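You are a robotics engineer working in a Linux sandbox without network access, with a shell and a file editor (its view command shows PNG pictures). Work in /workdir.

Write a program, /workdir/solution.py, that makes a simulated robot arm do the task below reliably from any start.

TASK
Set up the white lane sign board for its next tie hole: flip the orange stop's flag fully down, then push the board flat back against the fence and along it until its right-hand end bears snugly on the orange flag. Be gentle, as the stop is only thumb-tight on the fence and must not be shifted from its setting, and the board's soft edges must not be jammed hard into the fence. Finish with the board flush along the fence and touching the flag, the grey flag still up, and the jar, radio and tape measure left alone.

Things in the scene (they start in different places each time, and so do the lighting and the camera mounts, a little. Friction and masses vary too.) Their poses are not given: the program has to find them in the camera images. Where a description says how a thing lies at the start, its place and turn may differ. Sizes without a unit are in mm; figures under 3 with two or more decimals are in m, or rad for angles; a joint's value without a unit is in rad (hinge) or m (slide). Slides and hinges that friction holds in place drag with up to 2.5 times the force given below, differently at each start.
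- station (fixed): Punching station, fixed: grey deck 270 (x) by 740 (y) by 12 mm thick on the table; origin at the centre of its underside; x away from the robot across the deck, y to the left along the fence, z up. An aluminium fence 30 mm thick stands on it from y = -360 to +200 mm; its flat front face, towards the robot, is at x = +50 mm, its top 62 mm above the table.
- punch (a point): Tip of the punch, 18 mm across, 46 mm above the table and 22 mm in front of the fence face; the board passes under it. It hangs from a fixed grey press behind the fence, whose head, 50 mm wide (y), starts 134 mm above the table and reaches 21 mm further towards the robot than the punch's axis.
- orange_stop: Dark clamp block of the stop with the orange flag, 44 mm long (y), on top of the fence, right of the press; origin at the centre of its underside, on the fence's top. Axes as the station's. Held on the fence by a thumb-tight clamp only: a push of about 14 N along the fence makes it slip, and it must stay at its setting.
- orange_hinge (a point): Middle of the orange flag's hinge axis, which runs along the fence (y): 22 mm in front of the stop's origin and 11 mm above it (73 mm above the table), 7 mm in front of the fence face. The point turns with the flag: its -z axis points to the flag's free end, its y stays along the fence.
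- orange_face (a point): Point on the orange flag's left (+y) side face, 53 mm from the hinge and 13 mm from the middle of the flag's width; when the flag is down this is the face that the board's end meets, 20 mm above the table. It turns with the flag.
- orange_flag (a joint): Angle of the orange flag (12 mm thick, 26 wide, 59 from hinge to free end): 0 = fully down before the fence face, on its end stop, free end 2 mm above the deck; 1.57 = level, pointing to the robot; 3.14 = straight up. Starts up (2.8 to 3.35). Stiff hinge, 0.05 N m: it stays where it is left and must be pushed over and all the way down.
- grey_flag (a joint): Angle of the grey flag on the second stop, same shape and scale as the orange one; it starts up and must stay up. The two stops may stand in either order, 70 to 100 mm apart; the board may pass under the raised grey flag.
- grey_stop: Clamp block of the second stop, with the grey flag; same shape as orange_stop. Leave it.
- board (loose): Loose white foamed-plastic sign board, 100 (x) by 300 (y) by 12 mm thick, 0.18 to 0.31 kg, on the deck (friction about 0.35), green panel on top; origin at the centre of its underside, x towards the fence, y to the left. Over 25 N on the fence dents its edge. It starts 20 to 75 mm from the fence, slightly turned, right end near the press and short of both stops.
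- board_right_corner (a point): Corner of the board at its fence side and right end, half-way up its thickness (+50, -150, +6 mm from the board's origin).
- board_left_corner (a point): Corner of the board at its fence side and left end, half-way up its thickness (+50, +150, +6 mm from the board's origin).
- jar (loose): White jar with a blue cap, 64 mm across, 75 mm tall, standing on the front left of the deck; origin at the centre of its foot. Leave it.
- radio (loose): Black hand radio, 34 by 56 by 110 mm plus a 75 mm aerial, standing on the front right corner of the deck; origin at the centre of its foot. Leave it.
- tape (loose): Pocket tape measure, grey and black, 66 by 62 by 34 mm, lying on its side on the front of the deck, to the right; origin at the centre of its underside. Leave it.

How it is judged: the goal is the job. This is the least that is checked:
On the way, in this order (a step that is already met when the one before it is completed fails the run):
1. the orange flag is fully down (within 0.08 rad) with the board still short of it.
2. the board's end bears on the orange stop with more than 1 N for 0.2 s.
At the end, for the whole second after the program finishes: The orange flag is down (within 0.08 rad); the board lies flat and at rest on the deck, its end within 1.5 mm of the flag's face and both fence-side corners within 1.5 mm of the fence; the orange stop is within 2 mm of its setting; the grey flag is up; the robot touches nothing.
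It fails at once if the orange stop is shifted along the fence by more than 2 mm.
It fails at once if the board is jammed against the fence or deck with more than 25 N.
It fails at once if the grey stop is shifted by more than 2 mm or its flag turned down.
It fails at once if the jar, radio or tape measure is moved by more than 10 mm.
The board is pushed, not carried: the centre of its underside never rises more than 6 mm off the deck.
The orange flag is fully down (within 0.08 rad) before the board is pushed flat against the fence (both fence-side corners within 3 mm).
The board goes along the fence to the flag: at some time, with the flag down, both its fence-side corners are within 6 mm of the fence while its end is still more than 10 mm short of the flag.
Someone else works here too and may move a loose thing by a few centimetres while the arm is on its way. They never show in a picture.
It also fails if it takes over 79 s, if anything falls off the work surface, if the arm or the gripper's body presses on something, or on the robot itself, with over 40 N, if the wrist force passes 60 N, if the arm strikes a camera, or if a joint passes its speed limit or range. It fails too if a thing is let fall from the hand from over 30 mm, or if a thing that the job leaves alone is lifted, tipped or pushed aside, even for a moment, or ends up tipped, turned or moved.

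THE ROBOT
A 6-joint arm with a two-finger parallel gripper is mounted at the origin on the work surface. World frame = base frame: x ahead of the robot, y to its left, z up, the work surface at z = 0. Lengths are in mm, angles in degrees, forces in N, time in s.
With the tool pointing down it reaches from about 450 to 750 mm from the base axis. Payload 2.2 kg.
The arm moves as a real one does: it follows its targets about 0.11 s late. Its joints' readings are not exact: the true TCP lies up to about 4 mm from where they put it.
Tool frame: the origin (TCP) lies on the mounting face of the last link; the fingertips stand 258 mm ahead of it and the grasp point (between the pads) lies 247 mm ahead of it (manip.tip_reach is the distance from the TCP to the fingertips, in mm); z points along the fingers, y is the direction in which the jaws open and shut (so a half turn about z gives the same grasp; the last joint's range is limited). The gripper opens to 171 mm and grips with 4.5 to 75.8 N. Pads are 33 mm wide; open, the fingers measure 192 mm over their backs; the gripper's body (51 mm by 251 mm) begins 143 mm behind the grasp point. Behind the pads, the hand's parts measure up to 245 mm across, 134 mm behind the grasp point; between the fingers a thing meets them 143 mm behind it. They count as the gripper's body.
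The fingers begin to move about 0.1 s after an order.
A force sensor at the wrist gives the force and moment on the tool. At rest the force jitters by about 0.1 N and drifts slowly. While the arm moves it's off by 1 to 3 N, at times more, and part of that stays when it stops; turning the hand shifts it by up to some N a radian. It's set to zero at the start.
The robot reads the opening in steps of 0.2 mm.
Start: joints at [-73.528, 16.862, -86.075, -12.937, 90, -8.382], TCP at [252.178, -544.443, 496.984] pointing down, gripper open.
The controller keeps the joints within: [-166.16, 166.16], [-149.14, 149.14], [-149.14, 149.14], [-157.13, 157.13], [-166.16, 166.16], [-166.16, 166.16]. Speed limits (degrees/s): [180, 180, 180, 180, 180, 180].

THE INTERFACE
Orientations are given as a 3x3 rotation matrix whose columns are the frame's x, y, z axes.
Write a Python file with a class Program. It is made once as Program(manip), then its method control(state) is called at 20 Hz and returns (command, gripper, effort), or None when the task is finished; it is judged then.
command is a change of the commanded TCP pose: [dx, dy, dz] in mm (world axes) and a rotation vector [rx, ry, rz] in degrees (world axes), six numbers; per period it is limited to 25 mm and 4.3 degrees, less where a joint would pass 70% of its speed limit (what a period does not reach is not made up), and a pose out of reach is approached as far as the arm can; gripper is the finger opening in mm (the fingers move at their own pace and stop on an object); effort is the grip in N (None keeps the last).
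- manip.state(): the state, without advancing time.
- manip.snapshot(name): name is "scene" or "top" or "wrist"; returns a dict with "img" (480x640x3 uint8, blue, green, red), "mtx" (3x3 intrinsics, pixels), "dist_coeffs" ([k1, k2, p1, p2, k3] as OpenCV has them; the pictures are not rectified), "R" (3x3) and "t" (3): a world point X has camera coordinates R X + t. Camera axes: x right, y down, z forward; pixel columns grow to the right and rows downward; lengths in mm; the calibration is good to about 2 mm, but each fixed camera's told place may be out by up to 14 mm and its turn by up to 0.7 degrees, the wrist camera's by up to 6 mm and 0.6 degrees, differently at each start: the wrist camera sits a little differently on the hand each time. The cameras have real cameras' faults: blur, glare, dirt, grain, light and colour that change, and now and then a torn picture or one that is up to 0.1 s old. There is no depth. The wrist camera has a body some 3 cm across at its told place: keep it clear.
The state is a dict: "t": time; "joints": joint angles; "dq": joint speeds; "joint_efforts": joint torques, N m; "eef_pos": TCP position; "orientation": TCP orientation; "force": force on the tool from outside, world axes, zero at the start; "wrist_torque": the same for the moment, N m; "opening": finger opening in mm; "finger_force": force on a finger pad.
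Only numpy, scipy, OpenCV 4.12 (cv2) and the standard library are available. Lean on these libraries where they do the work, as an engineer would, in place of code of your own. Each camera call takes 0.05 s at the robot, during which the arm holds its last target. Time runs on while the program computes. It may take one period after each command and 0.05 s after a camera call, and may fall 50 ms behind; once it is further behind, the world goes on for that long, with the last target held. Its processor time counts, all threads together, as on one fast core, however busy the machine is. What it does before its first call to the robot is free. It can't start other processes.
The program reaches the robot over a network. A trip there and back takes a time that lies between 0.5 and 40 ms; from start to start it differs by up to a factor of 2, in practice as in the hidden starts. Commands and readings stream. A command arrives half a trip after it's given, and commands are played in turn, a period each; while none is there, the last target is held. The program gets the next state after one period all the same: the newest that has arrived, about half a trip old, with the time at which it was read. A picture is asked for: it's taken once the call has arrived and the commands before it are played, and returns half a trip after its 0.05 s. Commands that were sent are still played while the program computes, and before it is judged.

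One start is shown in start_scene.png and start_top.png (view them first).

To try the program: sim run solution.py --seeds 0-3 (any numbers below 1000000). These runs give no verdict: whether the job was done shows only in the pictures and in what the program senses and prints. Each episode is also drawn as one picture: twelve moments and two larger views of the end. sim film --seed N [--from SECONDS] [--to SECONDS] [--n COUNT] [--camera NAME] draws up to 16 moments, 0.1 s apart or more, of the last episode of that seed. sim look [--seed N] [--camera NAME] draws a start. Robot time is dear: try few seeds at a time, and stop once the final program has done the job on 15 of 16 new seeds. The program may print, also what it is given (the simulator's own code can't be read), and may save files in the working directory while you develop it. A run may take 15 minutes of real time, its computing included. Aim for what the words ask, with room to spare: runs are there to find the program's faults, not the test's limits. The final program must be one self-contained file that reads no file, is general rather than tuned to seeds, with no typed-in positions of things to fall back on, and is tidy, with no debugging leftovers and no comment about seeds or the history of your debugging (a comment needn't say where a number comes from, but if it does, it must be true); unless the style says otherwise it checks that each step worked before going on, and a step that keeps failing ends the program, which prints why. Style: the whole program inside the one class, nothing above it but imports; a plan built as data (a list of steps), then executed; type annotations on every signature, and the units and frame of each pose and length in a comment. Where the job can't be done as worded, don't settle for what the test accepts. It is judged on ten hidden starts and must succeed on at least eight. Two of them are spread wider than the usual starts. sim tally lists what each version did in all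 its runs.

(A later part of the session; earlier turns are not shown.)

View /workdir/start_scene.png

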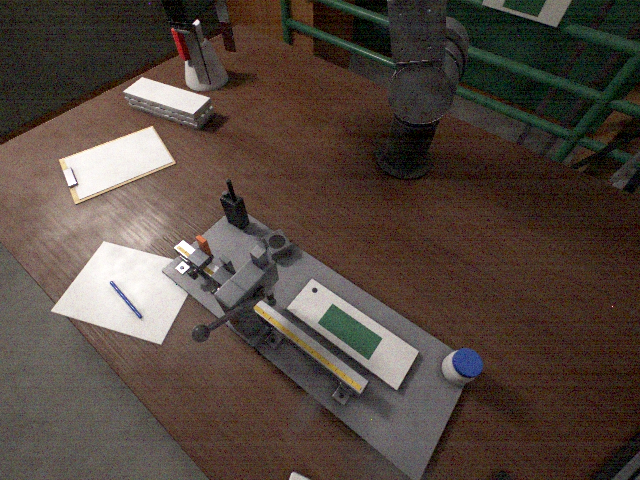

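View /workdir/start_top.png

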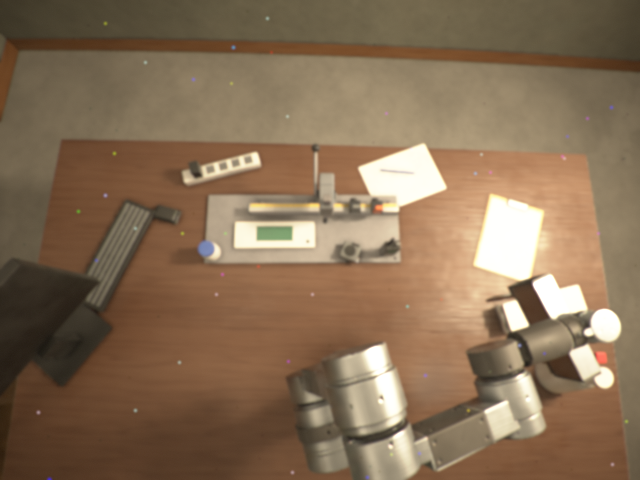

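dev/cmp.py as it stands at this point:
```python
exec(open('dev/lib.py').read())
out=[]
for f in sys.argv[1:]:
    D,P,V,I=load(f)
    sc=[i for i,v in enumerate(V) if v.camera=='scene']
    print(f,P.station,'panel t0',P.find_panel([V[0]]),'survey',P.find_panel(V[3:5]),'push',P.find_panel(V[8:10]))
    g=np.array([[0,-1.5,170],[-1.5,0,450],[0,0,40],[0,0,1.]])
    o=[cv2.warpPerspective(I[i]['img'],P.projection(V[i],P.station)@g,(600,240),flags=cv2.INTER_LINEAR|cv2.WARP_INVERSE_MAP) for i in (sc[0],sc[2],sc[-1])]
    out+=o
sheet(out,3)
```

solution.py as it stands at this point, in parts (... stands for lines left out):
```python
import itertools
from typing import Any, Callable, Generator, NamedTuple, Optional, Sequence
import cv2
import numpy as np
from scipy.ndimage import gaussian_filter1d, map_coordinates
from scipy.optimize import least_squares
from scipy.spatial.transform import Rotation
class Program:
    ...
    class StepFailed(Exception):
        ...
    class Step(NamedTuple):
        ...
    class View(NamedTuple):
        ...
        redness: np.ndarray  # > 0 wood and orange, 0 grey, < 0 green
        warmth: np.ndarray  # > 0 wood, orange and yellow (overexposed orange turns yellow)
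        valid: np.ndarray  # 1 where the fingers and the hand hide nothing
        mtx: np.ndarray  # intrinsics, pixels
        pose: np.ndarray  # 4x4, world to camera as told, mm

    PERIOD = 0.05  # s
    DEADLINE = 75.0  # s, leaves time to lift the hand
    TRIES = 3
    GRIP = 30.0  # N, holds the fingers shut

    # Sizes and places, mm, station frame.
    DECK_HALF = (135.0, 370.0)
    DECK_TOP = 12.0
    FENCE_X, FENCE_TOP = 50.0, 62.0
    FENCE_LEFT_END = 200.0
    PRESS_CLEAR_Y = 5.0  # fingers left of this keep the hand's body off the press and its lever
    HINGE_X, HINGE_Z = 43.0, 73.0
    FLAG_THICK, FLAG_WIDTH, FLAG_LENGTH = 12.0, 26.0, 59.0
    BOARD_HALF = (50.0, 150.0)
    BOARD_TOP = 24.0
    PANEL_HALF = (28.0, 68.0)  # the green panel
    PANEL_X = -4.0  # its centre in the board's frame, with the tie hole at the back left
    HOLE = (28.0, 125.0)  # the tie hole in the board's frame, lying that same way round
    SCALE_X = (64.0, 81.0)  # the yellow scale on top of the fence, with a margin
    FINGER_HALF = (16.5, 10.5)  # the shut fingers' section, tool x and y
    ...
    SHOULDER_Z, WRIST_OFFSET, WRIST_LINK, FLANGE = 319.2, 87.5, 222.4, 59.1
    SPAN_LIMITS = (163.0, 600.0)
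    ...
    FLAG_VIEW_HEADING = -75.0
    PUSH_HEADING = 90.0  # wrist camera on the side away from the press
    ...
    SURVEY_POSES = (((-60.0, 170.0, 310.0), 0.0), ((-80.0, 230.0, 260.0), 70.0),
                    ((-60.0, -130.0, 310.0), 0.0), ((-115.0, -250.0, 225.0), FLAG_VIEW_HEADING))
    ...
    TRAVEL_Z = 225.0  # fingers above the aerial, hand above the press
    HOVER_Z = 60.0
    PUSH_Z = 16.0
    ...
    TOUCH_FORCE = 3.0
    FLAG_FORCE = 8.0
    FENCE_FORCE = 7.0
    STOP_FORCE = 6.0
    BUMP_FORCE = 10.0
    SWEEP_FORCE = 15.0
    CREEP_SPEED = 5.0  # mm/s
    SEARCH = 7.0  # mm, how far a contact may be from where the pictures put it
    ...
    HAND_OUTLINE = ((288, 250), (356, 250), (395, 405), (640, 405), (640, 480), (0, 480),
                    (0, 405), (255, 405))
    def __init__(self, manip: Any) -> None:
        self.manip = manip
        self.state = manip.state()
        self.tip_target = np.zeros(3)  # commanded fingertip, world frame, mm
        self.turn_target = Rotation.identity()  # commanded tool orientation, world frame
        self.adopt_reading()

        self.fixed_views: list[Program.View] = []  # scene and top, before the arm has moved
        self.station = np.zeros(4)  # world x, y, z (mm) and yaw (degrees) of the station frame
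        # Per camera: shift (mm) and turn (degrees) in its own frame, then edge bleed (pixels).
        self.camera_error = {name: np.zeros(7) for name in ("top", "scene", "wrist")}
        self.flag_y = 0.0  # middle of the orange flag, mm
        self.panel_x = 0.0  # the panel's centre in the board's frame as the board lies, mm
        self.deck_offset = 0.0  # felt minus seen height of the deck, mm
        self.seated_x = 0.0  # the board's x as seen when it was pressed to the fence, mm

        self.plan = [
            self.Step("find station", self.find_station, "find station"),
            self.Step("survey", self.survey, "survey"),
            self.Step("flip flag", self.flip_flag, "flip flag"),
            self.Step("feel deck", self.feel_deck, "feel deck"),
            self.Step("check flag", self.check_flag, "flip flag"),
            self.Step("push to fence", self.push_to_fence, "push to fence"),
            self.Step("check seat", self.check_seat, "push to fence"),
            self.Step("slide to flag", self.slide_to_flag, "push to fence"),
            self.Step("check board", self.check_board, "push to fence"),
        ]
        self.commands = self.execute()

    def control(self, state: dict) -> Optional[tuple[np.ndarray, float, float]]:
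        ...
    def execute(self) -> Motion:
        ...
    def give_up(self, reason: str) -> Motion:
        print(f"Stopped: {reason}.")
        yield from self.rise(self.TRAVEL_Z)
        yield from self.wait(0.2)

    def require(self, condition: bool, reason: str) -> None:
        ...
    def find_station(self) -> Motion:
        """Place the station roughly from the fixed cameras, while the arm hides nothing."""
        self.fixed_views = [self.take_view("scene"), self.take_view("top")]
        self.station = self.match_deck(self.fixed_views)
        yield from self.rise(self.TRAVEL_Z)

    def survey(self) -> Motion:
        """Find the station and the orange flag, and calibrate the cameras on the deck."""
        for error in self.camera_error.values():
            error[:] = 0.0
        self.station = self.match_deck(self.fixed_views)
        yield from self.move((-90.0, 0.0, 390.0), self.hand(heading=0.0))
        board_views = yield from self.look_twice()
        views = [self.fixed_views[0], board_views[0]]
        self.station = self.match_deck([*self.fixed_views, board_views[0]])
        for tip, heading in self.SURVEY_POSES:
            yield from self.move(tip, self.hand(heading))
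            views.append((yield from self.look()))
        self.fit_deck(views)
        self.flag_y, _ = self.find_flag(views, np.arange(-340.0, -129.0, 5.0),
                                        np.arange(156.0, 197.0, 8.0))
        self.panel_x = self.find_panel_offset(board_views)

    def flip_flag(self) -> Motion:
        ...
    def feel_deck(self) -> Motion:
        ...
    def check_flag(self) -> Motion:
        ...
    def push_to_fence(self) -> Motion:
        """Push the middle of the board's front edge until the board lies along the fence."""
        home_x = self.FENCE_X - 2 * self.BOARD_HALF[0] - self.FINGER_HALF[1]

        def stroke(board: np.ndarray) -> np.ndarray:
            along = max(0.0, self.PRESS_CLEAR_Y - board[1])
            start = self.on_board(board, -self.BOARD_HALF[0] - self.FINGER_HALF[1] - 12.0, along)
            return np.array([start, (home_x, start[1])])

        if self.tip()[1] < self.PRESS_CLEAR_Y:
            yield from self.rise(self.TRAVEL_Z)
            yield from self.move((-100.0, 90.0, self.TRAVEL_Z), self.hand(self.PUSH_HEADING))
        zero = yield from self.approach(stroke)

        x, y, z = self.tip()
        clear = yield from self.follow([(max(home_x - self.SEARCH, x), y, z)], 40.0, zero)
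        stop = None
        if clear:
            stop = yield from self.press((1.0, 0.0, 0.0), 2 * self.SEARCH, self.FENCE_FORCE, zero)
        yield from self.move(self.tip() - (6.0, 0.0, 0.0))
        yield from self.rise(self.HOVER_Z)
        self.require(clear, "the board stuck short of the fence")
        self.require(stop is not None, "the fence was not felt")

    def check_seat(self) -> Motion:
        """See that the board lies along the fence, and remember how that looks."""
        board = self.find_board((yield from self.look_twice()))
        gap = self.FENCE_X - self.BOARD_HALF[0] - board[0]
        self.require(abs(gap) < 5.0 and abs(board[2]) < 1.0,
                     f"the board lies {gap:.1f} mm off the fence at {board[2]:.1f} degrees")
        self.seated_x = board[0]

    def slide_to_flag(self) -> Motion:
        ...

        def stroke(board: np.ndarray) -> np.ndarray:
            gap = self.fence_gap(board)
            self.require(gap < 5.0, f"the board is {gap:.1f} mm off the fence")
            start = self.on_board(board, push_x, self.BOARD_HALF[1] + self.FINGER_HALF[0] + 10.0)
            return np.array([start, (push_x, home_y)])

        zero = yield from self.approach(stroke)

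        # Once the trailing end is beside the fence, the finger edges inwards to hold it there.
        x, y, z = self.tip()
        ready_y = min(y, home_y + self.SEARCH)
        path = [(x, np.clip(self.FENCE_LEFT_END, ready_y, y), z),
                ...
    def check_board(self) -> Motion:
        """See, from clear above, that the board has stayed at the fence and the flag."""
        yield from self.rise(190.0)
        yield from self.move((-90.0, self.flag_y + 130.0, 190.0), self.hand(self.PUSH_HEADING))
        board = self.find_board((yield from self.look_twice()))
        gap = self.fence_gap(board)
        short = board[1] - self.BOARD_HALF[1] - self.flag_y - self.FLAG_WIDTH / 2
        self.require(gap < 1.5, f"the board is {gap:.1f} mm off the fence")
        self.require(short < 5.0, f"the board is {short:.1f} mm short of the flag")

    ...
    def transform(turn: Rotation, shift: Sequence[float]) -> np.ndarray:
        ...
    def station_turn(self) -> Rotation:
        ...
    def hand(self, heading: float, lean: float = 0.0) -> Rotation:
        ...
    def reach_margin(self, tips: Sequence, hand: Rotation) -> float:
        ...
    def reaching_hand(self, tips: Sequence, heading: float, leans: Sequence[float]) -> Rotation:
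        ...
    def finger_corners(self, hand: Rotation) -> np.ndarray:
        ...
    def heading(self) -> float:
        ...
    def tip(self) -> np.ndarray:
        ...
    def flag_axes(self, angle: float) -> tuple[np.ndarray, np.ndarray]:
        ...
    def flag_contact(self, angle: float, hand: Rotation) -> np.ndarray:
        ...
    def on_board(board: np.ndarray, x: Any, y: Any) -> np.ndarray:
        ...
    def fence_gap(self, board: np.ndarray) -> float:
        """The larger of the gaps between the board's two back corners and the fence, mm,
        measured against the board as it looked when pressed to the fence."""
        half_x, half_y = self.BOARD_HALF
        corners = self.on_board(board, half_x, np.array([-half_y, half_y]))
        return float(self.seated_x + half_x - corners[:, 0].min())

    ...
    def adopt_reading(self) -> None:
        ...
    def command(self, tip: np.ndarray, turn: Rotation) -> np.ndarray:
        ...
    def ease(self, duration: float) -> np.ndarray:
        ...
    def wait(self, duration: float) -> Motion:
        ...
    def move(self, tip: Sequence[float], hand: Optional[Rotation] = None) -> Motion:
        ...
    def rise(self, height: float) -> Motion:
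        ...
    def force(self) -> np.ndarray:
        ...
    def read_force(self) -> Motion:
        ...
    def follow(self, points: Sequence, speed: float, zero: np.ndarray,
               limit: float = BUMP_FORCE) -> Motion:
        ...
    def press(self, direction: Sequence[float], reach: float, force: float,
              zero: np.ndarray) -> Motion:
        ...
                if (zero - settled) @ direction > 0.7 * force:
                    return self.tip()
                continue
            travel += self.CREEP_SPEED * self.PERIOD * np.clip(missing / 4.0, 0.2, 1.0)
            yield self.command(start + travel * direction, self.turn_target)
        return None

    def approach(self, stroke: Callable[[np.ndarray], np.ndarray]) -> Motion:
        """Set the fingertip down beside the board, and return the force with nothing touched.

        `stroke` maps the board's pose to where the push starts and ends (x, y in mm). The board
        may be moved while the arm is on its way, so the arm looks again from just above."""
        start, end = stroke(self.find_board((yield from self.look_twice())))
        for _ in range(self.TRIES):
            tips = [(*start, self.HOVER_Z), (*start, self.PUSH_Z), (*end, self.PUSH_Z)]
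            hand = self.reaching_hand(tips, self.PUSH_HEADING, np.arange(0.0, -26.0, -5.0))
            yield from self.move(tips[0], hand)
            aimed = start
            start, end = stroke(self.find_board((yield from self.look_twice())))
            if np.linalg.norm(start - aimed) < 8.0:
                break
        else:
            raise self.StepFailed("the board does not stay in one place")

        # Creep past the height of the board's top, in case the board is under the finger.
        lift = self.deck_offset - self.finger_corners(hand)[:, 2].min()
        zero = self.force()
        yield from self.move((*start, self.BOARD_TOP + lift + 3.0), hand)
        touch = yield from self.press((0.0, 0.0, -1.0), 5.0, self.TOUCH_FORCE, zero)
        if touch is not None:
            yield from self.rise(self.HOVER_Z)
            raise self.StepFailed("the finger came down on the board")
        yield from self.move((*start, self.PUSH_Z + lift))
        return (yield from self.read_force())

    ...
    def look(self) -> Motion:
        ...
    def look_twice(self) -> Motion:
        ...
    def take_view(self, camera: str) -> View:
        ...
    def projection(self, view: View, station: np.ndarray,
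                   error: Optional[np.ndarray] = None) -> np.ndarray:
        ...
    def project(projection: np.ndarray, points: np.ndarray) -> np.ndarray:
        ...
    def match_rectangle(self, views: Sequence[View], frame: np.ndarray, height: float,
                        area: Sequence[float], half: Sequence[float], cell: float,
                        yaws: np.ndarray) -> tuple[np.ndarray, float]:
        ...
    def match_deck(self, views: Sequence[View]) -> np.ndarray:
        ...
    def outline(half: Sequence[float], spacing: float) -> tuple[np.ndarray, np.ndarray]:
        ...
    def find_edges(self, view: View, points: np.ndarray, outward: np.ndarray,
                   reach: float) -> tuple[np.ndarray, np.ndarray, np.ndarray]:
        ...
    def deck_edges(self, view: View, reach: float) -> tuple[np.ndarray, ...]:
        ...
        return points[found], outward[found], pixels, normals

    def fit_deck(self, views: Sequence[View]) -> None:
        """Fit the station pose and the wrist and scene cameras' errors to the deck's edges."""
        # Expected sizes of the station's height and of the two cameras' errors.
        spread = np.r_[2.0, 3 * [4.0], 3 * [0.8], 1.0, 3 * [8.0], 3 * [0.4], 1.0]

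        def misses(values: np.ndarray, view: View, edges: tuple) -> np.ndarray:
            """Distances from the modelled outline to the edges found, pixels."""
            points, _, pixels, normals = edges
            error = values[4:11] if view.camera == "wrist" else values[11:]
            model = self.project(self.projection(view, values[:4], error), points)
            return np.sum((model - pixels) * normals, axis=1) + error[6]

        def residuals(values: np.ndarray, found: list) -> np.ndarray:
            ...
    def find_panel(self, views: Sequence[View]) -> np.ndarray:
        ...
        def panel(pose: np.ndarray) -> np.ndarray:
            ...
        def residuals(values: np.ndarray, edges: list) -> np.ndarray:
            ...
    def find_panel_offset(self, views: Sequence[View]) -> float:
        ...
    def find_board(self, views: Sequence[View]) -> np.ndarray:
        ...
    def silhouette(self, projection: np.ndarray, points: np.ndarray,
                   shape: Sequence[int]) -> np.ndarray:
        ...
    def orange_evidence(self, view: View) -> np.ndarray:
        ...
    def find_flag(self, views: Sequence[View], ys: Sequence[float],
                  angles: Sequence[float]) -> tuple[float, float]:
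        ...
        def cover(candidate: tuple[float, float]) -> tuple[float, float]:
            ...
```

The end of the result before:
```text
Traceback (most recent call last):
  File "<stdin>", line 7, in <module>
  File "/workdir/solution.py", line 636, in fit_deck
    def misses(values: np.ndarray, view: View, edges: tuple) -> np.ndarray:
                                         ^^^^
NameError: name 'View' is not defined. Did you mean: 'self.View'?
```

```bash
cd /workdir; sed -i 's/def misses(values: np.ndarray, view: View,/def misses(values: np.ndarray, view: Program.View,/' solution.py; wc -l solution.py; grep -c "def " solution.py; grep "    def " solution.py | sort | uniq -d; python3 - <<'E'
exec(open('dev/lib.py').read())
import time
for f in sorted(glob.glob('data/run_*')):
    D,P,V,I=load(f); T=P.station.copy(); vs=[V[i] for i in (2,3,5,6,0)]; E0={k:v.copy() for k,v in P.camera_error.items()};res=[]
    for d in ([0,70,0,0],[60,0,0,0],[20,25,0,2],[-20,25,0,-2],[20,-25,0,-2],[-20,-25,0,2],[0,40,0,0],[0,-40,0,0],[0,0,0,0]):
        P.camera_error={k:np.zeros(7) for k in E0}; P.station=T+d;t=time.time()
        try: P.fit_deck(vs); res.append(round(abs(P.station-T).max(),1))
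        except P.StepFailed as e: res.append('X')
    print(*res,'%.2fs'%(time.time()-t))
E
```

```text
765 solution.py
61
        def stroke(board: np.ndarray) -> np.ndarray:
X X 0.0 0.0 0.0 0.0 0.0 0.0 0.0 0.25s
X X 0.0 0.0 0.0 0.0 0.0 0.0 0.0 0.25s
X 5.6 0.0 0.0 0.0 0.0 0.1 0.0 0.0 0.27s
X X 0.0 0.0 0.0 0.0 0.3 0.0 0.0 0.30s
X 31.2 0.0 0.0 0.0 0.1 0.1 0.0 0.1 0.29s
X X 0.0 0.0 0.0 0.0 0.0 0.0 0.0 0.26s
X X 0.0 0.0 0.0 0.0 0.0 0.0 0.0 0.34s
```

```bash
cd /workdir; python3 - <<'E'
s=open('solution.py').read()
a='''        for error in self.camera_error.values():
'''
s=s.replace(a,"        # Start afresh, in case an earlier try went astray.\n"+a)
open('solution.py','w').write(s)
E
rm data/run_*; python3 dev/mk.py; cp dev/t.py dev/fa.py; cp dev/t.py dev/fb.py
cat >> dev/fa.py <<'E'
Dev=Program
class Program(Dev):
    n=0
    def find_board(s,v):
        r=super().find_board(v); s.n+=1
        return r+{1:(-15,30,0),2:(25,0,0),3:(25,0,0)}.get(s.n,0)
E
cat >> dev/fb.py <<'E'
Dev=Program
class Program(Dev):
    n=0
    def check_board(s):
        yield from super().check_board(); s.n+=1; s.require(s.n>1,'injected')
E
sim run dev/fa.py --seeds 4; sim run dev/fb.py --seeds 7
```

```text
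seed 4: ran (59.75 s, 2.84 s of it while the program computed)
  peaks (forces smoothed over 0.04 s; joint_speed as a share of its limit): {'wrist_N': 10.68, 'joint_speed': 0.49}
  printed:
    0.0 STEP find station
    0.0 deck (array([572., -26.,  -6.]), 0.0603623241186142)
    0.0 STEP survey
    0.0 deck (array([572., -26.,  -6.]), 0.0603623241186142)
    4.0 deck (array([578., -26.,  -6.]), 0.05973826348781586)
    11.5 station [586.36 -33.7   -0.01  -5.21] [-3.2  -3.22  7.68 -0.25  0.39 -1.37  1.11] [  5.82  -3.09 -11.1    0.48   0.08  -0.61  -0.35]
    11.5 flag [-276.  190.]
    11.5 panel_x -4.0
    11.5 STEP flip flag
    19.1 press [  20.47 -279.47   31.  ] err 2.6 F [-10.11   1.85   2.7 ]
    19.4 STEP feel deck
    22.9 press [  -0.  -276.    10.1] err 1.9 F [-3.34  2.32  8.01]
    22.9 STEP check flag
    25.4 flag [-276.    2.]
    25.4 STEP push to fence
    28.8 board [-37.34  89.63  -4.41] 0.069 gap 49.01
    30.5 board [-36.82  89.72  -4.22] 0.071 gap 47.99
    31.8 board [-37.2   90.29  -4.44] 0.062 gap 48.95
    33.5 press [-84.48  95.9   22.07] err 0.5 F [-3.92 -0.19  7.34]
    Step 'push to fence' failed: the finger came down on the board.
    33.9 STEP push to fence
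    34.5 board [-36.92  90.14  -4.5 ] 0.062 gap 48.83
    35.8 board [-36.84  90.07  -4.38] 0.07 gap 48.45
    37.8 press None err 2.6 F [-0.04 -0.11  0.22]
    41.6 press [-59.61  95.61  14.1 ] err 0.9 F [-8.38 -1.79  5.07]
    42.3 STEP check seat
    42.9 board [ 1.42 93.52  0.03] 0.072 gap -1.34
    42.9 STEP slide to flag
    43.7 board [ 1.31 93.51  0.01] 0.072 gap 0.13
    45.4 board [ 1.04 93.1   0.15] 0.036 gap 0.77
    47.4 press None err 2.5 F [-0.13  0.04  0.08]
    54.2 press [-17.97  51.37  14.1 ] err 2.1 F [-3.28  5.94  2.19]
    55.6 STEP check board
    57.8 board [   1.8  -113.2     0.21] 0.055 gap 0.17
    Done: the flag is down and the board is flush and against it.
    joints [ -73.53  -12.63 -128.88  -67.09   89.8  -114.06] [ 14.08  44.74 -78.11  14.78  95.75 110.77]
    data/run_219989392.pkl
seed 4 drawn, picture: /workdir/pics/film_33_4.png
1 run
seed 7: ran (78.09 s, 3.47 s of it while the program computed)
  peaks (forces smoothed over 0.04 s; joint_speed as a share of its limit): {'wrist_N': 11.04, 'joint_speed': 0.51}
  printed:
    0.0 STEP find station
    0.0 deck (array([476., 118.,  -2.]), 0.06835855543613434)
    0.0 STEP survey
    0.0 deck (array([476., 118.,  -2.]), 0.06835855543613434)
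    4.2 deck (array([476., 118.,  -2.]), 0.06164375444253286)
    11.9 station [480.95 110.69   0.05  -3.66] [-6.02 -0.16  2.89 -0.34  0.67 -1.4   1.52] [11.33 -0.21 -2.13  0.11  0.16 -0.33 -0.15]
    11.9 flag [-279.  180.]
    11.9 panel_x -4.0
    11.9 STEP flip flag
    19.6 press [  20.88 -282.47   31.  ] err 3.0 F [-9.7   1.66  4.99]
    19.9 STEP feel deck
    23.1 press [  -0.   -279.     10.56] err 1.4 F [-2.88  1.38  7.84]
    23.1 STEP check flag
    25.6 flag [-278.    0.]
    25.6 STEP push to fence
    29.0 board [-45.08  99.95   1.16] 0.066 gap 48.13
    30.8 board [-44.86 100.36   1.24] 0.067 gap 48.13
    32.9 press None err 2.6 F [0.12 0.09 0.18]
    36.9 press [-58.93  98.79  14.56] err 1.6 F [-7.91 -1.18  4.32]
    37.6 STEP check seat
    38.2 board [ 1.87 99.06 -0.04] 0.063 gap -1.77
    38.2 STEP slide to flag
    39.1 board [ 1.48 99.1  -0.03] 0.063 gap 0.48
    40.8 board [ 1.17 98.5   0.  ] 0.032 gap 0.70
    42.9 press None err 2.6 F [-0.26 -0.21  0.35]
    49.3 press [-17.44  50.21  14.56] err 0.8 F [-0.92  6.29 -0.41]
    50.7 STEP check board
    52.9 board [   2.07 -114.8     0.22] 0.049 gap 0.38
    Step 'check board' failed: injected.
    52.9 STEP push to fence
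    55.1 board [   3.05 -116.76    0.27] 0.029 gap -0.48
    56.9 board [   1.87 -116.01    0.05] 0.024 gap 0.13
    59.0 press None err 2.6 F [0.01 0.13 0.42]
    62.3 press [-58.25   4.94  14.56] err 2.3 F [-8.19 -0.71  4.43]
    63.0 STEP check seat
    63.6 board [   2.1  -116.2     0.03] 0.023 gap -0.16
    63.6 STEP slide to flag
    64.5 board [   1.92 -116.14   -0.02] 0.023 gap 0.23
    65.9 board [  -0.28 -113.79   -1.82] 0.013 gap 7.18
    Step 'slide to flag' failed: the board is 7.2 mm off the fence.
    65.9 STEP push to fence
    66.8 board [  -1.39 -110.65   -3.28] 0.013 gap 12.15
    68.3 board [   1.23 -115.54   -0.31] 0.022 gap 1.70
    70.3 press None err 2.5 F [-0.21 -0.09  0.11]
    73.5 press [-58.67   5.39  14.56] err 1.8 F [-8.02 -0.92  4.6 ]
    74.2 STEP check seat
    74.8 board [   2.11 -116.19   -0.01] 0.023 gap 0.01
    74.8 STEP slide to flag
    Stopped: out of time in 'slide to flag'.
    joints [ -73.53  -30.35 -142.2   -86.98   89.71 -104.29] [ 31.55  41.08 -86.66  18.05  95.04 115.93]
    data/run_220133113.pkl
seed 7 drawn, picture: /workdir/pics/film_34_7.png
1 run
```

```bash
cd /workdir; python3 - <<'E'
s=open('solution.py').read()
def rep(a,b):
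    global s
    assert s.count(a)==1,a
    s=s.replace(a,b)
def between(a,b,new):
    global s
    i=s.index(a); j=s.index(b,i) if b else len(s); s=s[:i]+new+s[j:]
rep("DEADLINE = 75.0","DEADLINE = 74.5")
rep('''        yield from self.rise(self.TRAVEL_Z)
        yield from self.wait(0.2)''','''        yield from self.rise(150.0)
        yield from self.wait(0.2)''')
rep("self.seated_x = 0.0  # the board's x as seen when it was pressed to the fence, mm","self.seated = np.zeros(3)  # the board's x, y (mm) and yaw as seen against the fence")
rep("self.seated_x = board[0]","self.seated = board")
rep("self.seated_x + half_x","self.seated[0] + half_x")
rep('''self.hand(self.PUSH_HEADING))
        zero = yield from self.approach(stroke)
''','''self.hand(self.PUSH_HEADING))
        zero = yield from self.approach(self.find_board((yield from self.look_twice())), stroke)
''')
rep("self.approach(stroke)","self.approach(self.seated, stroke)")
between("    def approach(","        # Creep past",'''    def approach(self, board: np.ndarray, stroke: Callable[[np.ndarray], np.ndarray]) -> Motion:
        """Set the fingertip down beside the board, and return the force with nothing touched.

        `stroke` maps the board's pose to where the push starts and ends (x, y in mm). The board
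        may be moved while the arm is on its way, so the arm looks again from just above. The
        hand hides much from there, so only a clear move overrules the pose it came with."""
        for _ in range(self.TRIES):
            start, end = stroke(board)
            tips = [(*start, self.HOVER_Z), (*start, self.PUSH_Z), (*end, self.PUSH_Z)]
            hand = self.reaching_hand(tips, self.PUSH_HEADING, np.arange(0.0, -26.0, -5.0))
            yield from self.move(tips[0], hand)
            try:
                seen = self.find_board((yield from self.look_twice()))
            except self.StepFailed:
                break
            if np.linalg.norm(seen[:2] - board[:2]) < 7.0:
                break
            board = seen
        else:
            raise self.StepFailed("the board does not stay in one place")

''')
open('solution.py','w').write(s)
E
python3 dev/mk.py; cp dev/t.py dev/fb.py
cat >> dev/fb.py <<'E'
Dev=Program
class Program(Dev):
    n=0
    def check_board(s):
        yield from super().check_board(); s.n+=1; s.require(s.n>1,'injected')
E
sim run dev/fb.py --seeds 7 | tail -32; cat solution.py
```

```text
    25.6 flag [-278.    0.]
    25.6 STEP push to fence
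    29.0 board [-45.02  99.9    1.15] 0.066 gap 48.04
    30.6 board [-45.15 100.28   1.18] 0.067 gap 48.25
    32.7 press None err 2.6 F [-0.18  0.    0.23]
    36.8 press [-58.9   98.45  14.58] err 1.6 F [-8.07 -1.28  4.62]
    37.5 STEP check seat
    38.1 board [ 1.99 98.9   0.01] 0.063 gap -1.96
    38.1 STEP slide to flag
    39.8 board [ 1.17 98.49 -0.07] 0.032 gap 0.99
    41.8 press None err 2.6 F [0.16 0.09 0.  ]
    48.3 press [-16.66  50.2   14.58] err 0.8 F [-0.85  6.45 -0.51]
    49.7 STEP check board
    51.9 board [   1.96 -114.83    0.21] 0.049 gap 0.58
    Step 'check board' failed: injected.
    51.9 STEP push to fence
    54.1 board [   3.18 -116.71    0.31] 0.029 gap -0.37
    55.9 board [   1.32 -115.45   -0.28] 0.024 gap 1.41
    58.0 press None err 2.6 F [-0.02  0.1   0.22]
    61.2 press [-58.28   4.6   14.58] err 2.2 F [-8.39 -0.69  4.83]
    61.9 STEP check seat
    62.6 board [   2.12 -116.35    0.01] 0.023 gap -0.09
    62.6 STEP slide to flag
    66.2 press None err 2.5 F [-0.19 -0.06 -0.07]
    69.2 press [-16.53  50.09  14.58] err 0.9 F [-0.92  6.32 -0.36]
    70.7 STEP check board
    72.8 board [   1.99 -114.8     0.24] 0.049 gap 0.76
    Done: the flag is down and the board is flush and against it.
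    joints [ -73.53  -30.35 -142.08  -87.01   89.72 -104.29] [ 31.55  41.17 -86.66  18.05  95.04 115.93]
    data/run_220279217.pkl
seed 7 drawn, picture: /workdir/pics/film_35_7.png
1 run
import itertools
from typing import Any, Callable, Generator, NamedTuple, Optional, Sequence

import cv2
import numpy as np
from scipy.ndimage import gaussian_filter1d, map_coordinates
from scipy.optimize import least_squares
from scipy.spatial.transform import Rotation


class Program:
    """Flip the orange flag down, push the board to the fence, then slide it to the flag.

    All the work is done with the tip of the shut fingers. Pictures give the places to a few
    mm; every contact is then made slowly and ended by the wrist force.

    Units are mm, degrees, N and s. Unless a comment says otherwise, positions are in the
    station frame: x towards the fence, y to the left along it, z up from the table.
    """

    Motion = Generator[np.ndarray, None, Any]  # yields one command per period

    class StepFailed(Exception):
        """A step's check did not hold; the message says why."""

    class Step(NamedTuple):
        name: str
        action: Callable[[], Generator]
        retry_from: str  # the step to go back to when this one fails

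    class View(NamedTuple):
        camera: str
        brightness: np.ndarray  # this and the next three layers are rectified pictures
        redness: np.ndarray  # > 0 wood and orange, 0 grey, < 0 green
        warmth: np.ndarray  # > 0 wood, orange and yellow (overexposed orange turns yellow)
        valid: np.ndarray  # 1 where the fingers and the hand hide nothing
        mtx: np.ndarray  # intrinsics, pixels
        pose: np.ndarray  # 4x4, world to camera as told, mm

    PERIOD = 0.05  # s
    DEADLINE = 74.5  # s, leaves time to lift the hand
    TRIES = 3
    GRIP = 30.0  # N, holds the fingers shut

    # Sizes and places, mm, station frame.
    DECK_HALF = (135.0, 370.0)
    DECK_TOP = 12.0
    FENCE_X, FENCE_TOP = 50.0, 62.0
    FENCE_LEFT_END = 200.0
    PRESS_CLEAR_Y = 5.0  # fingers left of this keep the hand's body off the press and its lever
    HINGE_X, HINGE_Z = 43.0, 73.0
    FLAG_THICK, FLAG_WIDTH, FLAG_LENGTH = 12.0, 26.0, 59.0
    BOARD_HALF = (50.0, 150.0)
    BOARD_TOP = 24.0
    PANEL_HALF = (28.0, 68.0)  # the green panel
    PANEL_X = -4.0  # its centre in the board's frame, with the tie hole at the back left
    HOLE = (28.0, 125.0)  # the tie hole in the board's frame, lying that same way round
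    SCALE_X = (64.0, 81.0)  # the yellow scale on top of the fence, with a margin
    FINGER_HALF = (16.5, 10.5)  # the shut fingers' section, tool x and y

    # The arm, mm: shoulder height, sideways offset of the wrist, joint 4 to the last axis,
    # that point to the TCP, and the least and greatest span from the shoulder to joint 4.
    SHOULDER_Z, WRIST_OFFSET, WRIST_LINK, FLANGE = 319.2, 87.5, 222.4, 59.1
    SPAN_LIMITS = (163.0, 600.0)

    # Headings of the hand (see `hand`), degrees.
    FLAG_VIEW_HEADING = -75.0
    PUSH_HEADING = 90.0  # wrist camera on the side away from the press

    # Fingertip positions (mm) and headings for the survey. Seeing the deck's ends at several
    # headings separates the wrist camera's own error from the station's pose.
    SURVEY_POSES = (((-60.0, 170.0, 310.0), 0.0), ((-80.0, 230.0, 260.0), 70.0),
                    ((-60.0, -130.0, 310.0), 0.0), ((-115.0, -250.0, 225.0), FLAG_VIEW_HEADING))

    # Fingertip heights above the table, mm.
    TRAVEL_Z = 225.0  # fingers above the aerial, hand above the press
    HOVER_Z = 60.0
    PUSH_Z = 16.0

    # Contact forces, N.
    TOUCH_FORCE = 3.0
    FLAG_FORCE = 8.0
    FENCE_FORCE = 7.0
    STOP_FORCE = 6.0
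    BUMP_FORCE = 10.0
    SWEEP_FORCE = 15.0

    CREEP_SPEED = 5.0  # mm/s
    SEARCH = 7.0  # mm, how far a contact may be from where the pictures put it

    # The hand in the wrist picture with the fingers shut, pixels.
    HAND_OUTLINE = ((288, 250), (356, 250), (395, 405), (640, 405), (640, 480), (0, 480),
                    (0, 405), (255, 405))

    def __init__(self, manip: Any) -> None:
        self.manip = manip
        self.state = manip.state()
        self.tip_target = np.zeros(3)  # commanded fingertip, world frame, mm
        self.turn_target = Rotation.identity()  # commanded tool orientation, world frame
        self.adopt_reading()

        self.fixed_views: list[Program.View] = []  # scene and top, before the arm has moved
        self.station = np.zeros(4)  # world x, y, z (mm) and yaw (degrees) of the station frame
        # Per camera: shift (mm) and turn (degrees) in its own frame, then edge bleed (pixels).
        self.camera_error = {name: np.zeros(7) for name in ("top", "scene", "wrist")}
        self.flag_y = 0.0  # middle of the orange flag, mm
        self.panel_x = 0.0  # the panel's centre in the board's frame as the board lies, mm
        self.deck_offset = 0.0  # felt minus seen height of the deck, mm
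        self.seated = np.zeros(3)  # the board's x, y (mm) and yaw as seen against the fence

        self.plan = [
            self.Step("find station", self.find_station, "find station"),
            self.Step("survey", self.survey, "survey"),
            self.Step("flip flag", self.flip_flag, "flip flag"),
            self.Step("feel deck", self.feel_deck, "feel deck"),
            self.Step("check flag", self.check_flag, "flip flag"),
            self.Step("push to fence", self.push_to_fence, "push to fence"),
            self.Step("check seat", self.check_seat, "push to fence"),
            self.Step("slide to flag", self.slide_to_flag, "push to fence"),
            self.Step("check board", self.check_board, "push to fence"),
        ]
        self.commands = self.execute()

    def control(self, state: dict) -> Optional[tuple[np.ndarray, float, float]]:
        self.state = state
        command = next(self.commands, None)
        return None if command is None else (command, 0.0, self.GRIP)

    def execute(self) -> Motion:
        """Run the plan, going back after a failed step until that step has used its tries."""
        names = [step.name for step in self.plan]
        failures = dict.fromkeys(names, 0)
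        index = 0
        while index < len(self.plan):
            step = self.plan[index]
            try:
                for command in step.action():
                    yield command
                    if self.state["t"] > self.DEADLINE:
                        yield from self.give_up(f"out of time in '{step.name}'")
                        return
                index += 1
            except self.StepFailed as reason:
                failures[step.name] += 1
                print(f"Step '{step.name}' failed: {reason}.")
                if failures[step.name] == self.TRIES:
                    yield from self.give_up(f"'{step.name}' failed {self.TRIES} times")
                    return
                index = names.index(step.retry_from)
        print("Done: the flag is down and the board is flush and against it.")

    def give_up(self, reason: str) -> Motion:
        print(f"Stopped: {reason}.")
        yield from self.rise(150.0)
        yield from self.wait(0.2)

    def require(self, condition: bool, reason: str) -> None:
        if not condition:
            raise self.StepFailed(reason)

    # ------------------------------------------------------------------ steps

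    def find_station(self) -> Motion:
        """Place the station roughly from the fixed cameras, while the arm hides nothing."""
        self.fixed_views = [self.take_view("scene"), self.take_view("top")]
        self.station = self.match_deck(self.fixed_views)
        yield from self.rise(self.TRAVEL_Z)

    def survey(self) -> Motion:
        """Find the station and the orange flag, and calibrate the cameras on the deck."""
        # Start afresh, in case an earlier try went astray.
        for error in self.camera_error.values():
            error[:] = 0.0
        self.station = self.match_deck(self.fixed_views)
        yield from self.move((-90.0, 0.0, 390.0), self.hand(heading=0.0))
        board_views = yield from self.look_twice()
        views = [self.fixed_views[0], board_views[0]]
        self.station = self.match_deck([*self.fixed_views, board_views[0]])
        for tip, heading in self.SURVEY_POSES:
            yield from self.move(tip, self.hand(heading))
            views.append((yield from self.look()))
        self.fit_deck(views)
        self.flag_y, _ = self.find_flag(views, np.arange(-340.0, -129.0, 5.0),
                                        np.arange(156.0, 197.0, 8.0))
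        self.panel_x = self.find_panel_offset(board_views)

    def flip_flag(self) -> Motion:
        """Sweep the fingertip round the hinge, from behind the flag to its end stop."""
        # At a stop far to the right, the near end of the hand swings left, off the aerial.
        # The lean keeps the finger's shank off the hinge once the flag hangs down.
        heading = -90.0 - np.interp(self.flag_y, (-260.0, -190.0), (50.0, 0.0))
        extremes = [(x, self.flag_y, z) for x, z in ((92, 180), (-5, 60), (0, 30))]
        hand = self.reaching_hand(extremes, heading, (10.0, 7.0, 14.0, 5.0, 18.0, 3.0))
        behind = self.flag_contact(180.0, hand) + (22.0, 0.0, 0.0)
        ready = self.flag_contact(0.0, hand) - (self.SEARCH, 0.0, 0.0)
        arc = [self.flag_contact(angle, hand) for angle in np.linspace(180.0, 15.0, 34)]

        yield from self.rise(self.TRAVEL_Z)
        yield from self.move((*behind[:2], 180.0), hand)
        zero = yield from self.read_force()
        clear = yield from self.follow([behind], 100.0, zero)
        self.require(clear, "the finger met something behind the flag")
        clear = yield from self.follow(arc + [ready], 60.0, zero, self.SWEEP_FORCE)
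        stop = None
        if clear:
            # The end stop must stand out from the hinge's drag, however stiff that is.
            force = max(self.FLAG_FORCE, (zero - self.force())[0] + 4.0)
            stop = yield from self.press((1.0, 0.0, 0.0), 2 * self.SEARCH, force, zero)
        yield from self.move(self.tip() - (20.0, 0.0, 0.0))
        self.require(clear, "the flag jammed on its way down")
        self.require(stop is not None, "the flag's end stop was not felt")

    def feel_deck(self) -> Motion:
        """Touch the deck in front of the flag, to set the height of the pushes."""
        upright = self.hand(heading=self.heading())
        yield from self.move((0.0, self.flag_y, self.DECK_TOP + 6.0), upright)
        zero = yield from self.read_force()
        touch = yield from self.press((0.0, 0.0, -1.0), 12.0, self.TOUCH_FORCE, zero)
        self.require(touch is not None, "the deck was not felt")
        self.deck_offset = touch[2] - self.DECK_TOP

    def check_flag(self) -> Motion:
        """See that it was the orange flag that went down."""
        yield from self.rise(self.TRAVEL_Z)
        yield from self.move((-115.0, self.flag_y - 45.0, self.TRAVEL_Z),
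                             self.hand(self.FLAG_VIEW_HEADING))
        view = yield from self.look()
        y, angle = self.find_flag([view], [self.flag_y], np.arange(0.0, 197.0, 8.0))
        self.require(angle < 20.0, f"the flag stands at {angle:.0f} degrees")
        self.flag_y = (self.flag_y + y) / 2

    def push_to_fence(self) -> Motion:
        """Push the middle of the board's front edge until the board lies along the fence."""
        home_x = self.FENCE_X - 2 * self.BOARD_HALF[0] - self.FINGER_HALF[1]

        def stroke(board: np.ndarray) -> np.ndarray:
            along = max(0.0, self.PRESS_CLEAR_Y - board[1])
            start = self.on_board(board, -self.BOARD_HALF[0] - self.FINGER_HALF[1] - 12.0, along)
            return np.array([start, (home_x, start[1])])

        if self.tip()[1] < self.PRESS_CLEAR_Y:
            yield from self.rise(self.TRAVEL_Z)
            yield from self.move((-100.0, 90.0, self.TRAVEL_Z), self.hand(self.PUSH_HEADING))
        zero = yield from self.approach(self.find_board((yield from self.look_twice())), stroke)

        x, y, z = self.tip()
        clear = yield from self.follow([(max(home_x - self.SEARCH, x), y, z)], 40.0, zero)
        stop = None
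        if clear:
            stop = yield from self.press((1.0, 0.0, 0.0), 2 * self.SEARCH, self.FENCE_FORCE, zero)
        yield from self.move(self.tip() - (6.0, 0.0, 0.0))
        yield from self.rise(self.HOVER_Z)
        self.require(clear, "the board stuck short of the fence")
        self.require(stop is not None, "the fence was not felt")

    def check_seat(self) -> Motion:
        """See that the board lies along the fence, and remember how that looks."""
        board = self.find_board((yield from self.look_twice()))
        gap = self.FENCE_X - self.BOARD_HALF[0] - board[0]
        self.require(abs(gap) < 5.0 and abs(board[2]) < 1.0,
                     f"the board lies {gap:.1f} mm off the fence at {board[2]:.1f} degrees")
        self.seated = board

    def slide_to_flag(self) -> Motion:
        """Push the board's left end along the fence until the board bears on the flag."""
        # Pushing on the robot's side of the middle steers the leading corner to the fence.
        push_x = -22.0
        home_y = self.flag_y + self.FLAG_WIDTH / 2 + 2 * self.BOARD_HALF[1] + self.FINGER_HALF[0]

        def stroke(board: np.ndarray) -> np.ndarray:
            gap = self.fence_gap(board)
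            self.require(gap < 5.0, f"the board is {gap:.1f} mm off the fence")
            start = self.on_board(board, push_x, self.BOARD_HALF[1] + self.FINGER_HALF[0] + 10.0)
            return np.array([start, (push_x, home_y)])
< truncated lines 307-562 >
...      layers = cv2.split(cv2.undistort(layers, shot["mtx"], shot["dist_coeffs"]))
        pose = self.transform(Rotation.from_matrix(shot["R"]), shot["t"])
        return self.View(camera, *layers, shot["mtx"], pose)

    def projection(self, view: View, station: np.ndarray,
                   error: Optional[np.ndarray] = None) -> np.ndarray:
        """3x4 matrix from the frame `station` (mm) to the view's pixels."""
        error = self.camera_error[view.camera] if error is None else error
        correction = self.transform(Rotation.from_rotvec(error[3:6], degrees=True), error[:3])
        to_world = self.transform(Rotation.from_euler("z", station[3], degrees=True), station[:3])
        return view.mtx @ (correction @ view.pose @ to_world)[:3]

    @staticmethod
    def project(projection: np.ndarray, points: np.ndarray) -> np.ndarray:
        return cv2.perspectiveTransform(np.float64(points)[None], projection)[0]

    def match_rectangle(self, views: Sequence[View], frame: np.ndarray, height: float,
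                        area: Sequence[float], half: Sequence[float], cell: float,
                        yaws: np.ndarray) -> tuple[np.ndarray, float]:
        """Find a rectangle that is less red than its surround, on the plane z = `height`.
        `area` is x0, x1, y0, y1 in `frame`; `half` its half sizes and `cell` the grid step (mm).
        Return x, y (mm) and yaw (degrees) in that frame, and the contrast per view."""
        x0, x1, y0, y1 = area
        size = (int((x1 - x0) / cell), int((y1 - y0) / cell))
        grid = np.array([[cell, 0, x0], [0, cell, y0], [0, 0, height], [0, 0, 1]])
        plane = np.zeros(size[::-1], np.float32)
        for view in views:
            layers = cv2.warpPerspective(cv2.merge([view.redness, view.valid]),
                                         self.projection(view, frame) @ grid, size,
                                         flags=cv2.INTER_LINEAR | cv2.WARP_INVERSE_MAP)
            seen = layers[..., 1] > 0.99
            if seen.any():
                plane += seen * np.clip(layers[..., 0] - np.median(layers[seen, 0]), -0.07, 0.02)
        rim = 6 * cell
        radius = int((np.hypot(*half) + rim) / cell)
        x, y = np.meshgrid(*2 * [cell * np.arange(-radius, radius + 1)])
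        best = (np.zeros(3), -np.inf)
        for yaw in yaws:
            outside = (np.abs(self.on_board(np.array([0.0, 0.0, -yaw]), x, y)) - half).max(axis=-1)
            inner, outer = outside < 0, (outside >= 0) & (outside < rim)
            kernel = np.float32(outer / outer.sum() - inner / inner.sum())
            score = cv2.filter2D(plane, -1, kernel, borderType=cv2.BORDER_CONSTANT)
            _, peak, _, (column, row) = cv2.minMaxLoc(score)
            if peak > best[1]:
                best = (np.array([x0 + cell * column, y0 + cell * row, yaw]), peak)
        return best[0], best[1] / len(views)

    def match_deck(self, views: Sequence[View]) -> np.ndarray:
        """Rough station pose from the grey deck on the brown table."""
        workspace = (200.0, 950.0, -650.0, 650.0)  # world frame, mm
        (x, y, yaw), contrast = self.match_rectangle(
            views, np.zeros(4), self.DECK_TOP, workspace, self.DECK_HALF, 6.0,
            np.arange(-36.0, 37.0, 2.0))
        self.require(contrast > 0.015, "the deck is not to be seen")
        return np.array([x, y, 0.0, yaw])

    @staticmethod
    def outline(half: Sequence[float], spacing: float) -> tuple[np.ndarray, np.ndarray]:
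        """Points (x, y in mm) round a centred rectangle, and their outward normals."""
        points, normals = [], []
        for axis, sign in itertools.product((0, 1), (-1.0, 1.0)):
            extent = half[1 - axis] - 1.5 * spacing
            across, along = np.eye(2)[axis] * sign, np.eye(2)[1 - axis]
            for offset in np.linspace(-extent, extent, int(2 * extent / spacing)):
                points.append(half[axis] * across + offset * along)
                normals.append(across)
        return np.array(points), np.array(normals)

    def find_edges(self, view: View, points: np.ndarray, outward: np.ndarray,
                   reach: float) -> tuple[np.ndarray, np.ndarray, np.ndarray]:
        """Search up to `reach` mm across an outline for the steepest rise of redness.
        Return which points gave an edge, the edge pixels and the picture normals."""
        projection = self.projection(view, self.station)
        outward = np.c_[outward, np.zeros(len(outward))]
        pixels = self.project(projection, points)
        across = self.project(projection, points + outward) - pixels
        along = self.project(projection, points + np.cross(outward, (0, 0, 1))) - pixels
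        normals = along[:, ::-1] * (1, -1) / np.linalg.norm(along, axis=1, keepdims=True)
        scale = np.sum(normals * across, axis=1)  # pixels per mm
        normals *= np.sign(scale)[:, None]
        span = reach * np.median(np.abs(scale)) + 2.0
        samples = pixels[:, None] + np.arange(-span, span, 0.25)[:, None] * normals[:, None]
        where = (samples[..., 1], samples[..., 0])
        profile = map_coordinates(view.redness, where, order=1)
        slope = gaussian_filter1d(profile, 3.0, axis=1, order=1, mode="nearest")
        seen = map_coordinates(view.valid, where, order=1).min(axis=1) > 0.99
        found = seen & (slope.max(axis=1) > 0.0015)
        edges = samples[np.arange(len(points)), slope.argmax(axis=1)]
        return found, edges[found], normals[found]

    def deck_edges(self, view: View, reach: float) -> tuple[np.ndarray, ...]:
        """Points of the deck's outline (mm) that show an edge within `reach` mm, their outward
        normals, and the edges' pixels and picture normals."""
        flat, outward = self.outline(self.DECK_HALF, 10.0)
        # Where a camera sees the deck's side, the outline is that side's lower edge.
        camera = self.station_turn().inv().apply(np.linalg.inv(view.pose)[:3, 3] - self.station[:3])
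        beyond = np.sum((camera[:2] - flat) * outward, axis=1) > 0
        points = np.c_[flat, np.where(beyond, 0.0, self.DECK_TOP)]
        # Green and blue things on the deck are levelled to its grey, so they make no edges.
        on_deck = self.silhouette(self.projection(view, self.station), points, view.valid.shape)
        self.require(on_deck.any(), f"the deck is outside the {view.camera} picture")
        levelled = np.maximum(view.redness, np.median(view.redness[on_deck]) - 0.02)
        found, pixels, normals = self.find_edges(view._replace(redness=levelled), points, outward,
                                                 reach)
        return points[found], outward[found], pixels, normals

    def fit_deck(self, views: Sequence[View]) -> None:
        """Fit the station pose and the wrist and scene cameras' errors to the deck's edges."""
        # Expected sizes of the station's height and of the two cameras' errors.
        spread = np.r_[2.0, 3 * [4.0], 3 * [0.8], 1.0, 3 * [8.0], 3 * [0.4], 1.0]

        def misses(values: np.ndarray, view: Program.View, edges: tuple) -> np.ndarray:
            """Distances from the modelled outline to the edges found, pixels."""
            points, _, pixels, normals = edges
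            error = values[4:11] if view.camera == "wrist" else values[11:]
            model = self.project(self.projection(view, values[:4], error), points)
            return np.sum((model - pixels) * normals, axis=1) + error[6]

        def residuals(values: np.ndarray, found: list) -> np.ndarray:
            prior = 0.7 * np.r_[values[2], values[4:]] / spread
            return np.concatenate([prior] + [misses(values, *pair) for pair in found])

        values = np.r_[self.station, self.camera_error["wrist"], self.camera_error["scene"]]
        for reach, loss, tolerance in ((45.0, "soft_l1", 2.0), (25.0, "soft_l1", 1.0),
                                       (10.0, "cauchy", 1.0), (3.0, "cauchy", 0.5)):
            found = [(view, self.deck_edges(view, reach)) for view in views]
            found = [(view, edges) for view, edges in found if len(edges[0])]
            values = least_squares(residuals, values, loss=loss, f_scale=tolerance, args=(found,),
                                   ftol=1e-4, x_scale="jac", max_nfev=25).x
            self.station = values[:4]
            self.camera_error.update(wrist=values[4:11], scene=values[11:])

        fitting = [edges[1][np.abs(misses(values, view, edges)) < 1.5]
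                   for view, edges in found if view.camera == "wrist"]
        _, per_side = np.unique(np.vstack([np.empty((0, 2)), *fitting]), axis=0, return_counts=True)
        self.require(len(per_side) == 4 and per_side.min() >= 10,
                     "the deck's outline is not found on all four sides")

    def find_panel(self, views: Sequence[View]) -> np.ndarray:
        """The green panel's x, y (mm) and yaw (degrees)."""
        rough, contrast = self.match_rectangle(
            views, self.station, self.BOARD_TOP, (-150.0, 50.0, -260.0, 300.0), self.PANEL_HALF,
            2.5, np.arange(-28.0, 29.0, 4.0))
        self.require(contrast > 0.008, "the board is not to be seen")
        flat, outward = self.outline(self.PANEL_HALF, 3.0)
        projections = [self.projection(view, self.station) for view in views]

        def panel(pose: np.ndarray) -> np.ndarray:
            return np.c_[self.on_board(pose, *flat.T), np.full(len(flat), self.BOARD_TOP)]

        def residuals(values: np.ndarray, edges: list) -> np.ndarray:
            points, bleeds = panel(values), values[3:]
            misses = [bleeds]
            for projection, bleed, (found, pixels, normals) in zip(projections, bleeds, edges):
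                model = self.project(projection, points)[found]
                misses.append(np.sum((model - pixels) * normals, axis=1) + bleed)
            return np.concatenate(misses)

        values = np.r_[rough, np.zeros(len(views))]
        for reach, tolerance in ((8.0, 1.5), (2.0, 0.5)):
            normals = self.on_board(np.array([0.0, 0.0, values[2]]), *outward.T)
            edges = [self.find_edges(view, panel(values), normals, reach) for view in views]
            self.require(sum(found.sum() for found, _, _ in edges) > 40,
                         "too little of the board's panel is to be seen")
            values = least_squares(residuals, values, loss="cauchy", f_scale=tolerance,
                                   args=(edges,), ftol=1e-4, max_nfev=25).x
        return values[:3]

    def find_panel_offset(self, views: Sequence[View]) -> float:
        """The panel's x in the board's frame (mm). The board lies either way round, and the
        dark tie hole tells which."""
        panel = self.find_panel(views)
        ring = np.array([(0.0, 0.0), (11.0, 0.0), (-11.0, 0.0), (0.0, 11.0), (0.0, -11.0)])
        darkness = {1.0: 0.0, -1.0: 0.0}
        for side, view in itertools.product(darkness, views):
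            spots = side * (ring + self.HOLE - (self.PANEL_X, 0.0))
            points = np.c_[self.on_board(panel, *spots.T), np.full(len(ring), self.BOARD_TOP)]
            pixels = self.project(self.projection(view, self.station), points)
            levels = map_coordinates(view.brightness, pixels.T[::-1], order=1, cval=1.0)
            darkness[side] += 1.0 - levels[0] / np.median(levels[1:])
        self.require(abs(darkness[1.0] - darkness[-1.0]) > 0.1, "the tie hole is not to be seen")
        return self.PANEL_X * max(darkness, key=darkness.get)

    def find_board(self, views: Sequence[View]) -> np.ndarray:
        """The board's x, y (mm) and yaw (degrees)."""
        panel = self.find_panel(views)
        return np.r_[self.on_board(panel, -self.panel_x, 0.0), panel[2]]

    def silhouette(self, projection: np.ndarray, points: np.ndarray,
                   shape: Sequence[int]) -> np.ndarray:
        """Mask of the convex hull of `points` (mm) in a picture of the given shape."""
        hull = cv2.convexHull(np.int32(16 * self.project(projection, points)))
        return cv2.fillConvexPoly(np.zeros(shape, np.uint8), hull, 1, shift=4) > 0

    def orange_evidence(self, view: View) -> np.ndarray:
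        """Per pixel, from -0.5 (not the orange flag) through 0 (cannot tell) to 1 (it is)."""
        projection, shape = self.projection(view, self.station), view.valid.shape
        deck = list(itertools.product((-60.0, 125.0), (-360.0, -120.0), (self.DECK_TOP,)))
        scale = list(itertools.product(self.SCALE_X, (-365.0, 0.0), (self.FENCE_TOP,)))
        # The wood is warm too, so only what is seen against the deck counts.
        on_deck = self.silhouette(projection, deck, shape) & (view.valid > 0.99)
        if not on_deck.any():
            return np.zeros(shape, np.float32)
        warm = (view.warmth - np.median(view.warmth[on_deck])) / 0.06 - 1.0
        red = (view.redness - np.median(view.redness[on_deck])) / 0.06 - 1.0
        on_scale = self.silhouette(projection, scale, shape)
        return on_deck * np.where(on_scale, np.clip(red, 0.0, 1.0), np.clip(warm, -0.5, 1.0))

    def find_flag(self, views: Sequence[View], ys: Sequence[float],
                  angles: Sequence[float]) -> tuple[float, float]:
        """The y (mm) and angle (degrees), near the given ones, at which the flag's outline
        covers the most orange."""
        thick, width = self.FLAG_THICK / 2, self.FLAG_WIDTH / 2
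        box = np.array(list(itertools.product((-thick, self.FLAG_LENGTH), (-thick, thick),
                                              (-width, width))))
        pictures = [(self.projection(view, self.station), self.orange_evidence(view))
                    for view in views]

        def cover(candidate: tuple[float, float]) -> tuple[float, float]:
            """Evidence summed inside the outline, and the outline's area (pixels)."""
            y, angle = candidate
            axes = np.vstack([*self.flag_axes(angle), (0.0, 1.0, 0.0)])
            points = box @ axes + (self.HINGE_X, y, self.HINGE_Z)
            total, area = 0.0, 0.0
            for projection, evidence in pictures:
                pixels = np.float32(self.project(projection, points))
                left, top, across, down = cv2.boundingRect(pixels)
                left, top = max(left, 0), max(top, 0)
                patch = evidence[top:top + down + 1, left:left + across + 1]
                if patch.size:
                    shift = np.array([[1, 0, -left], [0, 1, -top], [0, 0, 1]])
                    inside = patch[self.silhouette(shift @ projection, points, patch.shape)]
                    total, area = total + inside.sum(), area + np.count_nonzero(inside)
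            return total, area

        y, angle = max(itertools.product(ys, angles), key=cover)
        best = max(itertools.product(y + np.arange(-4.0, 4.1), angle + np.arange(-6.0, 6.1, 2.0)),
                   key=cover)
        total, area = cover(best)
        self.require(total > max(60.0, 0.15 * area), "the orange flag is not to be seen")
        return best
```

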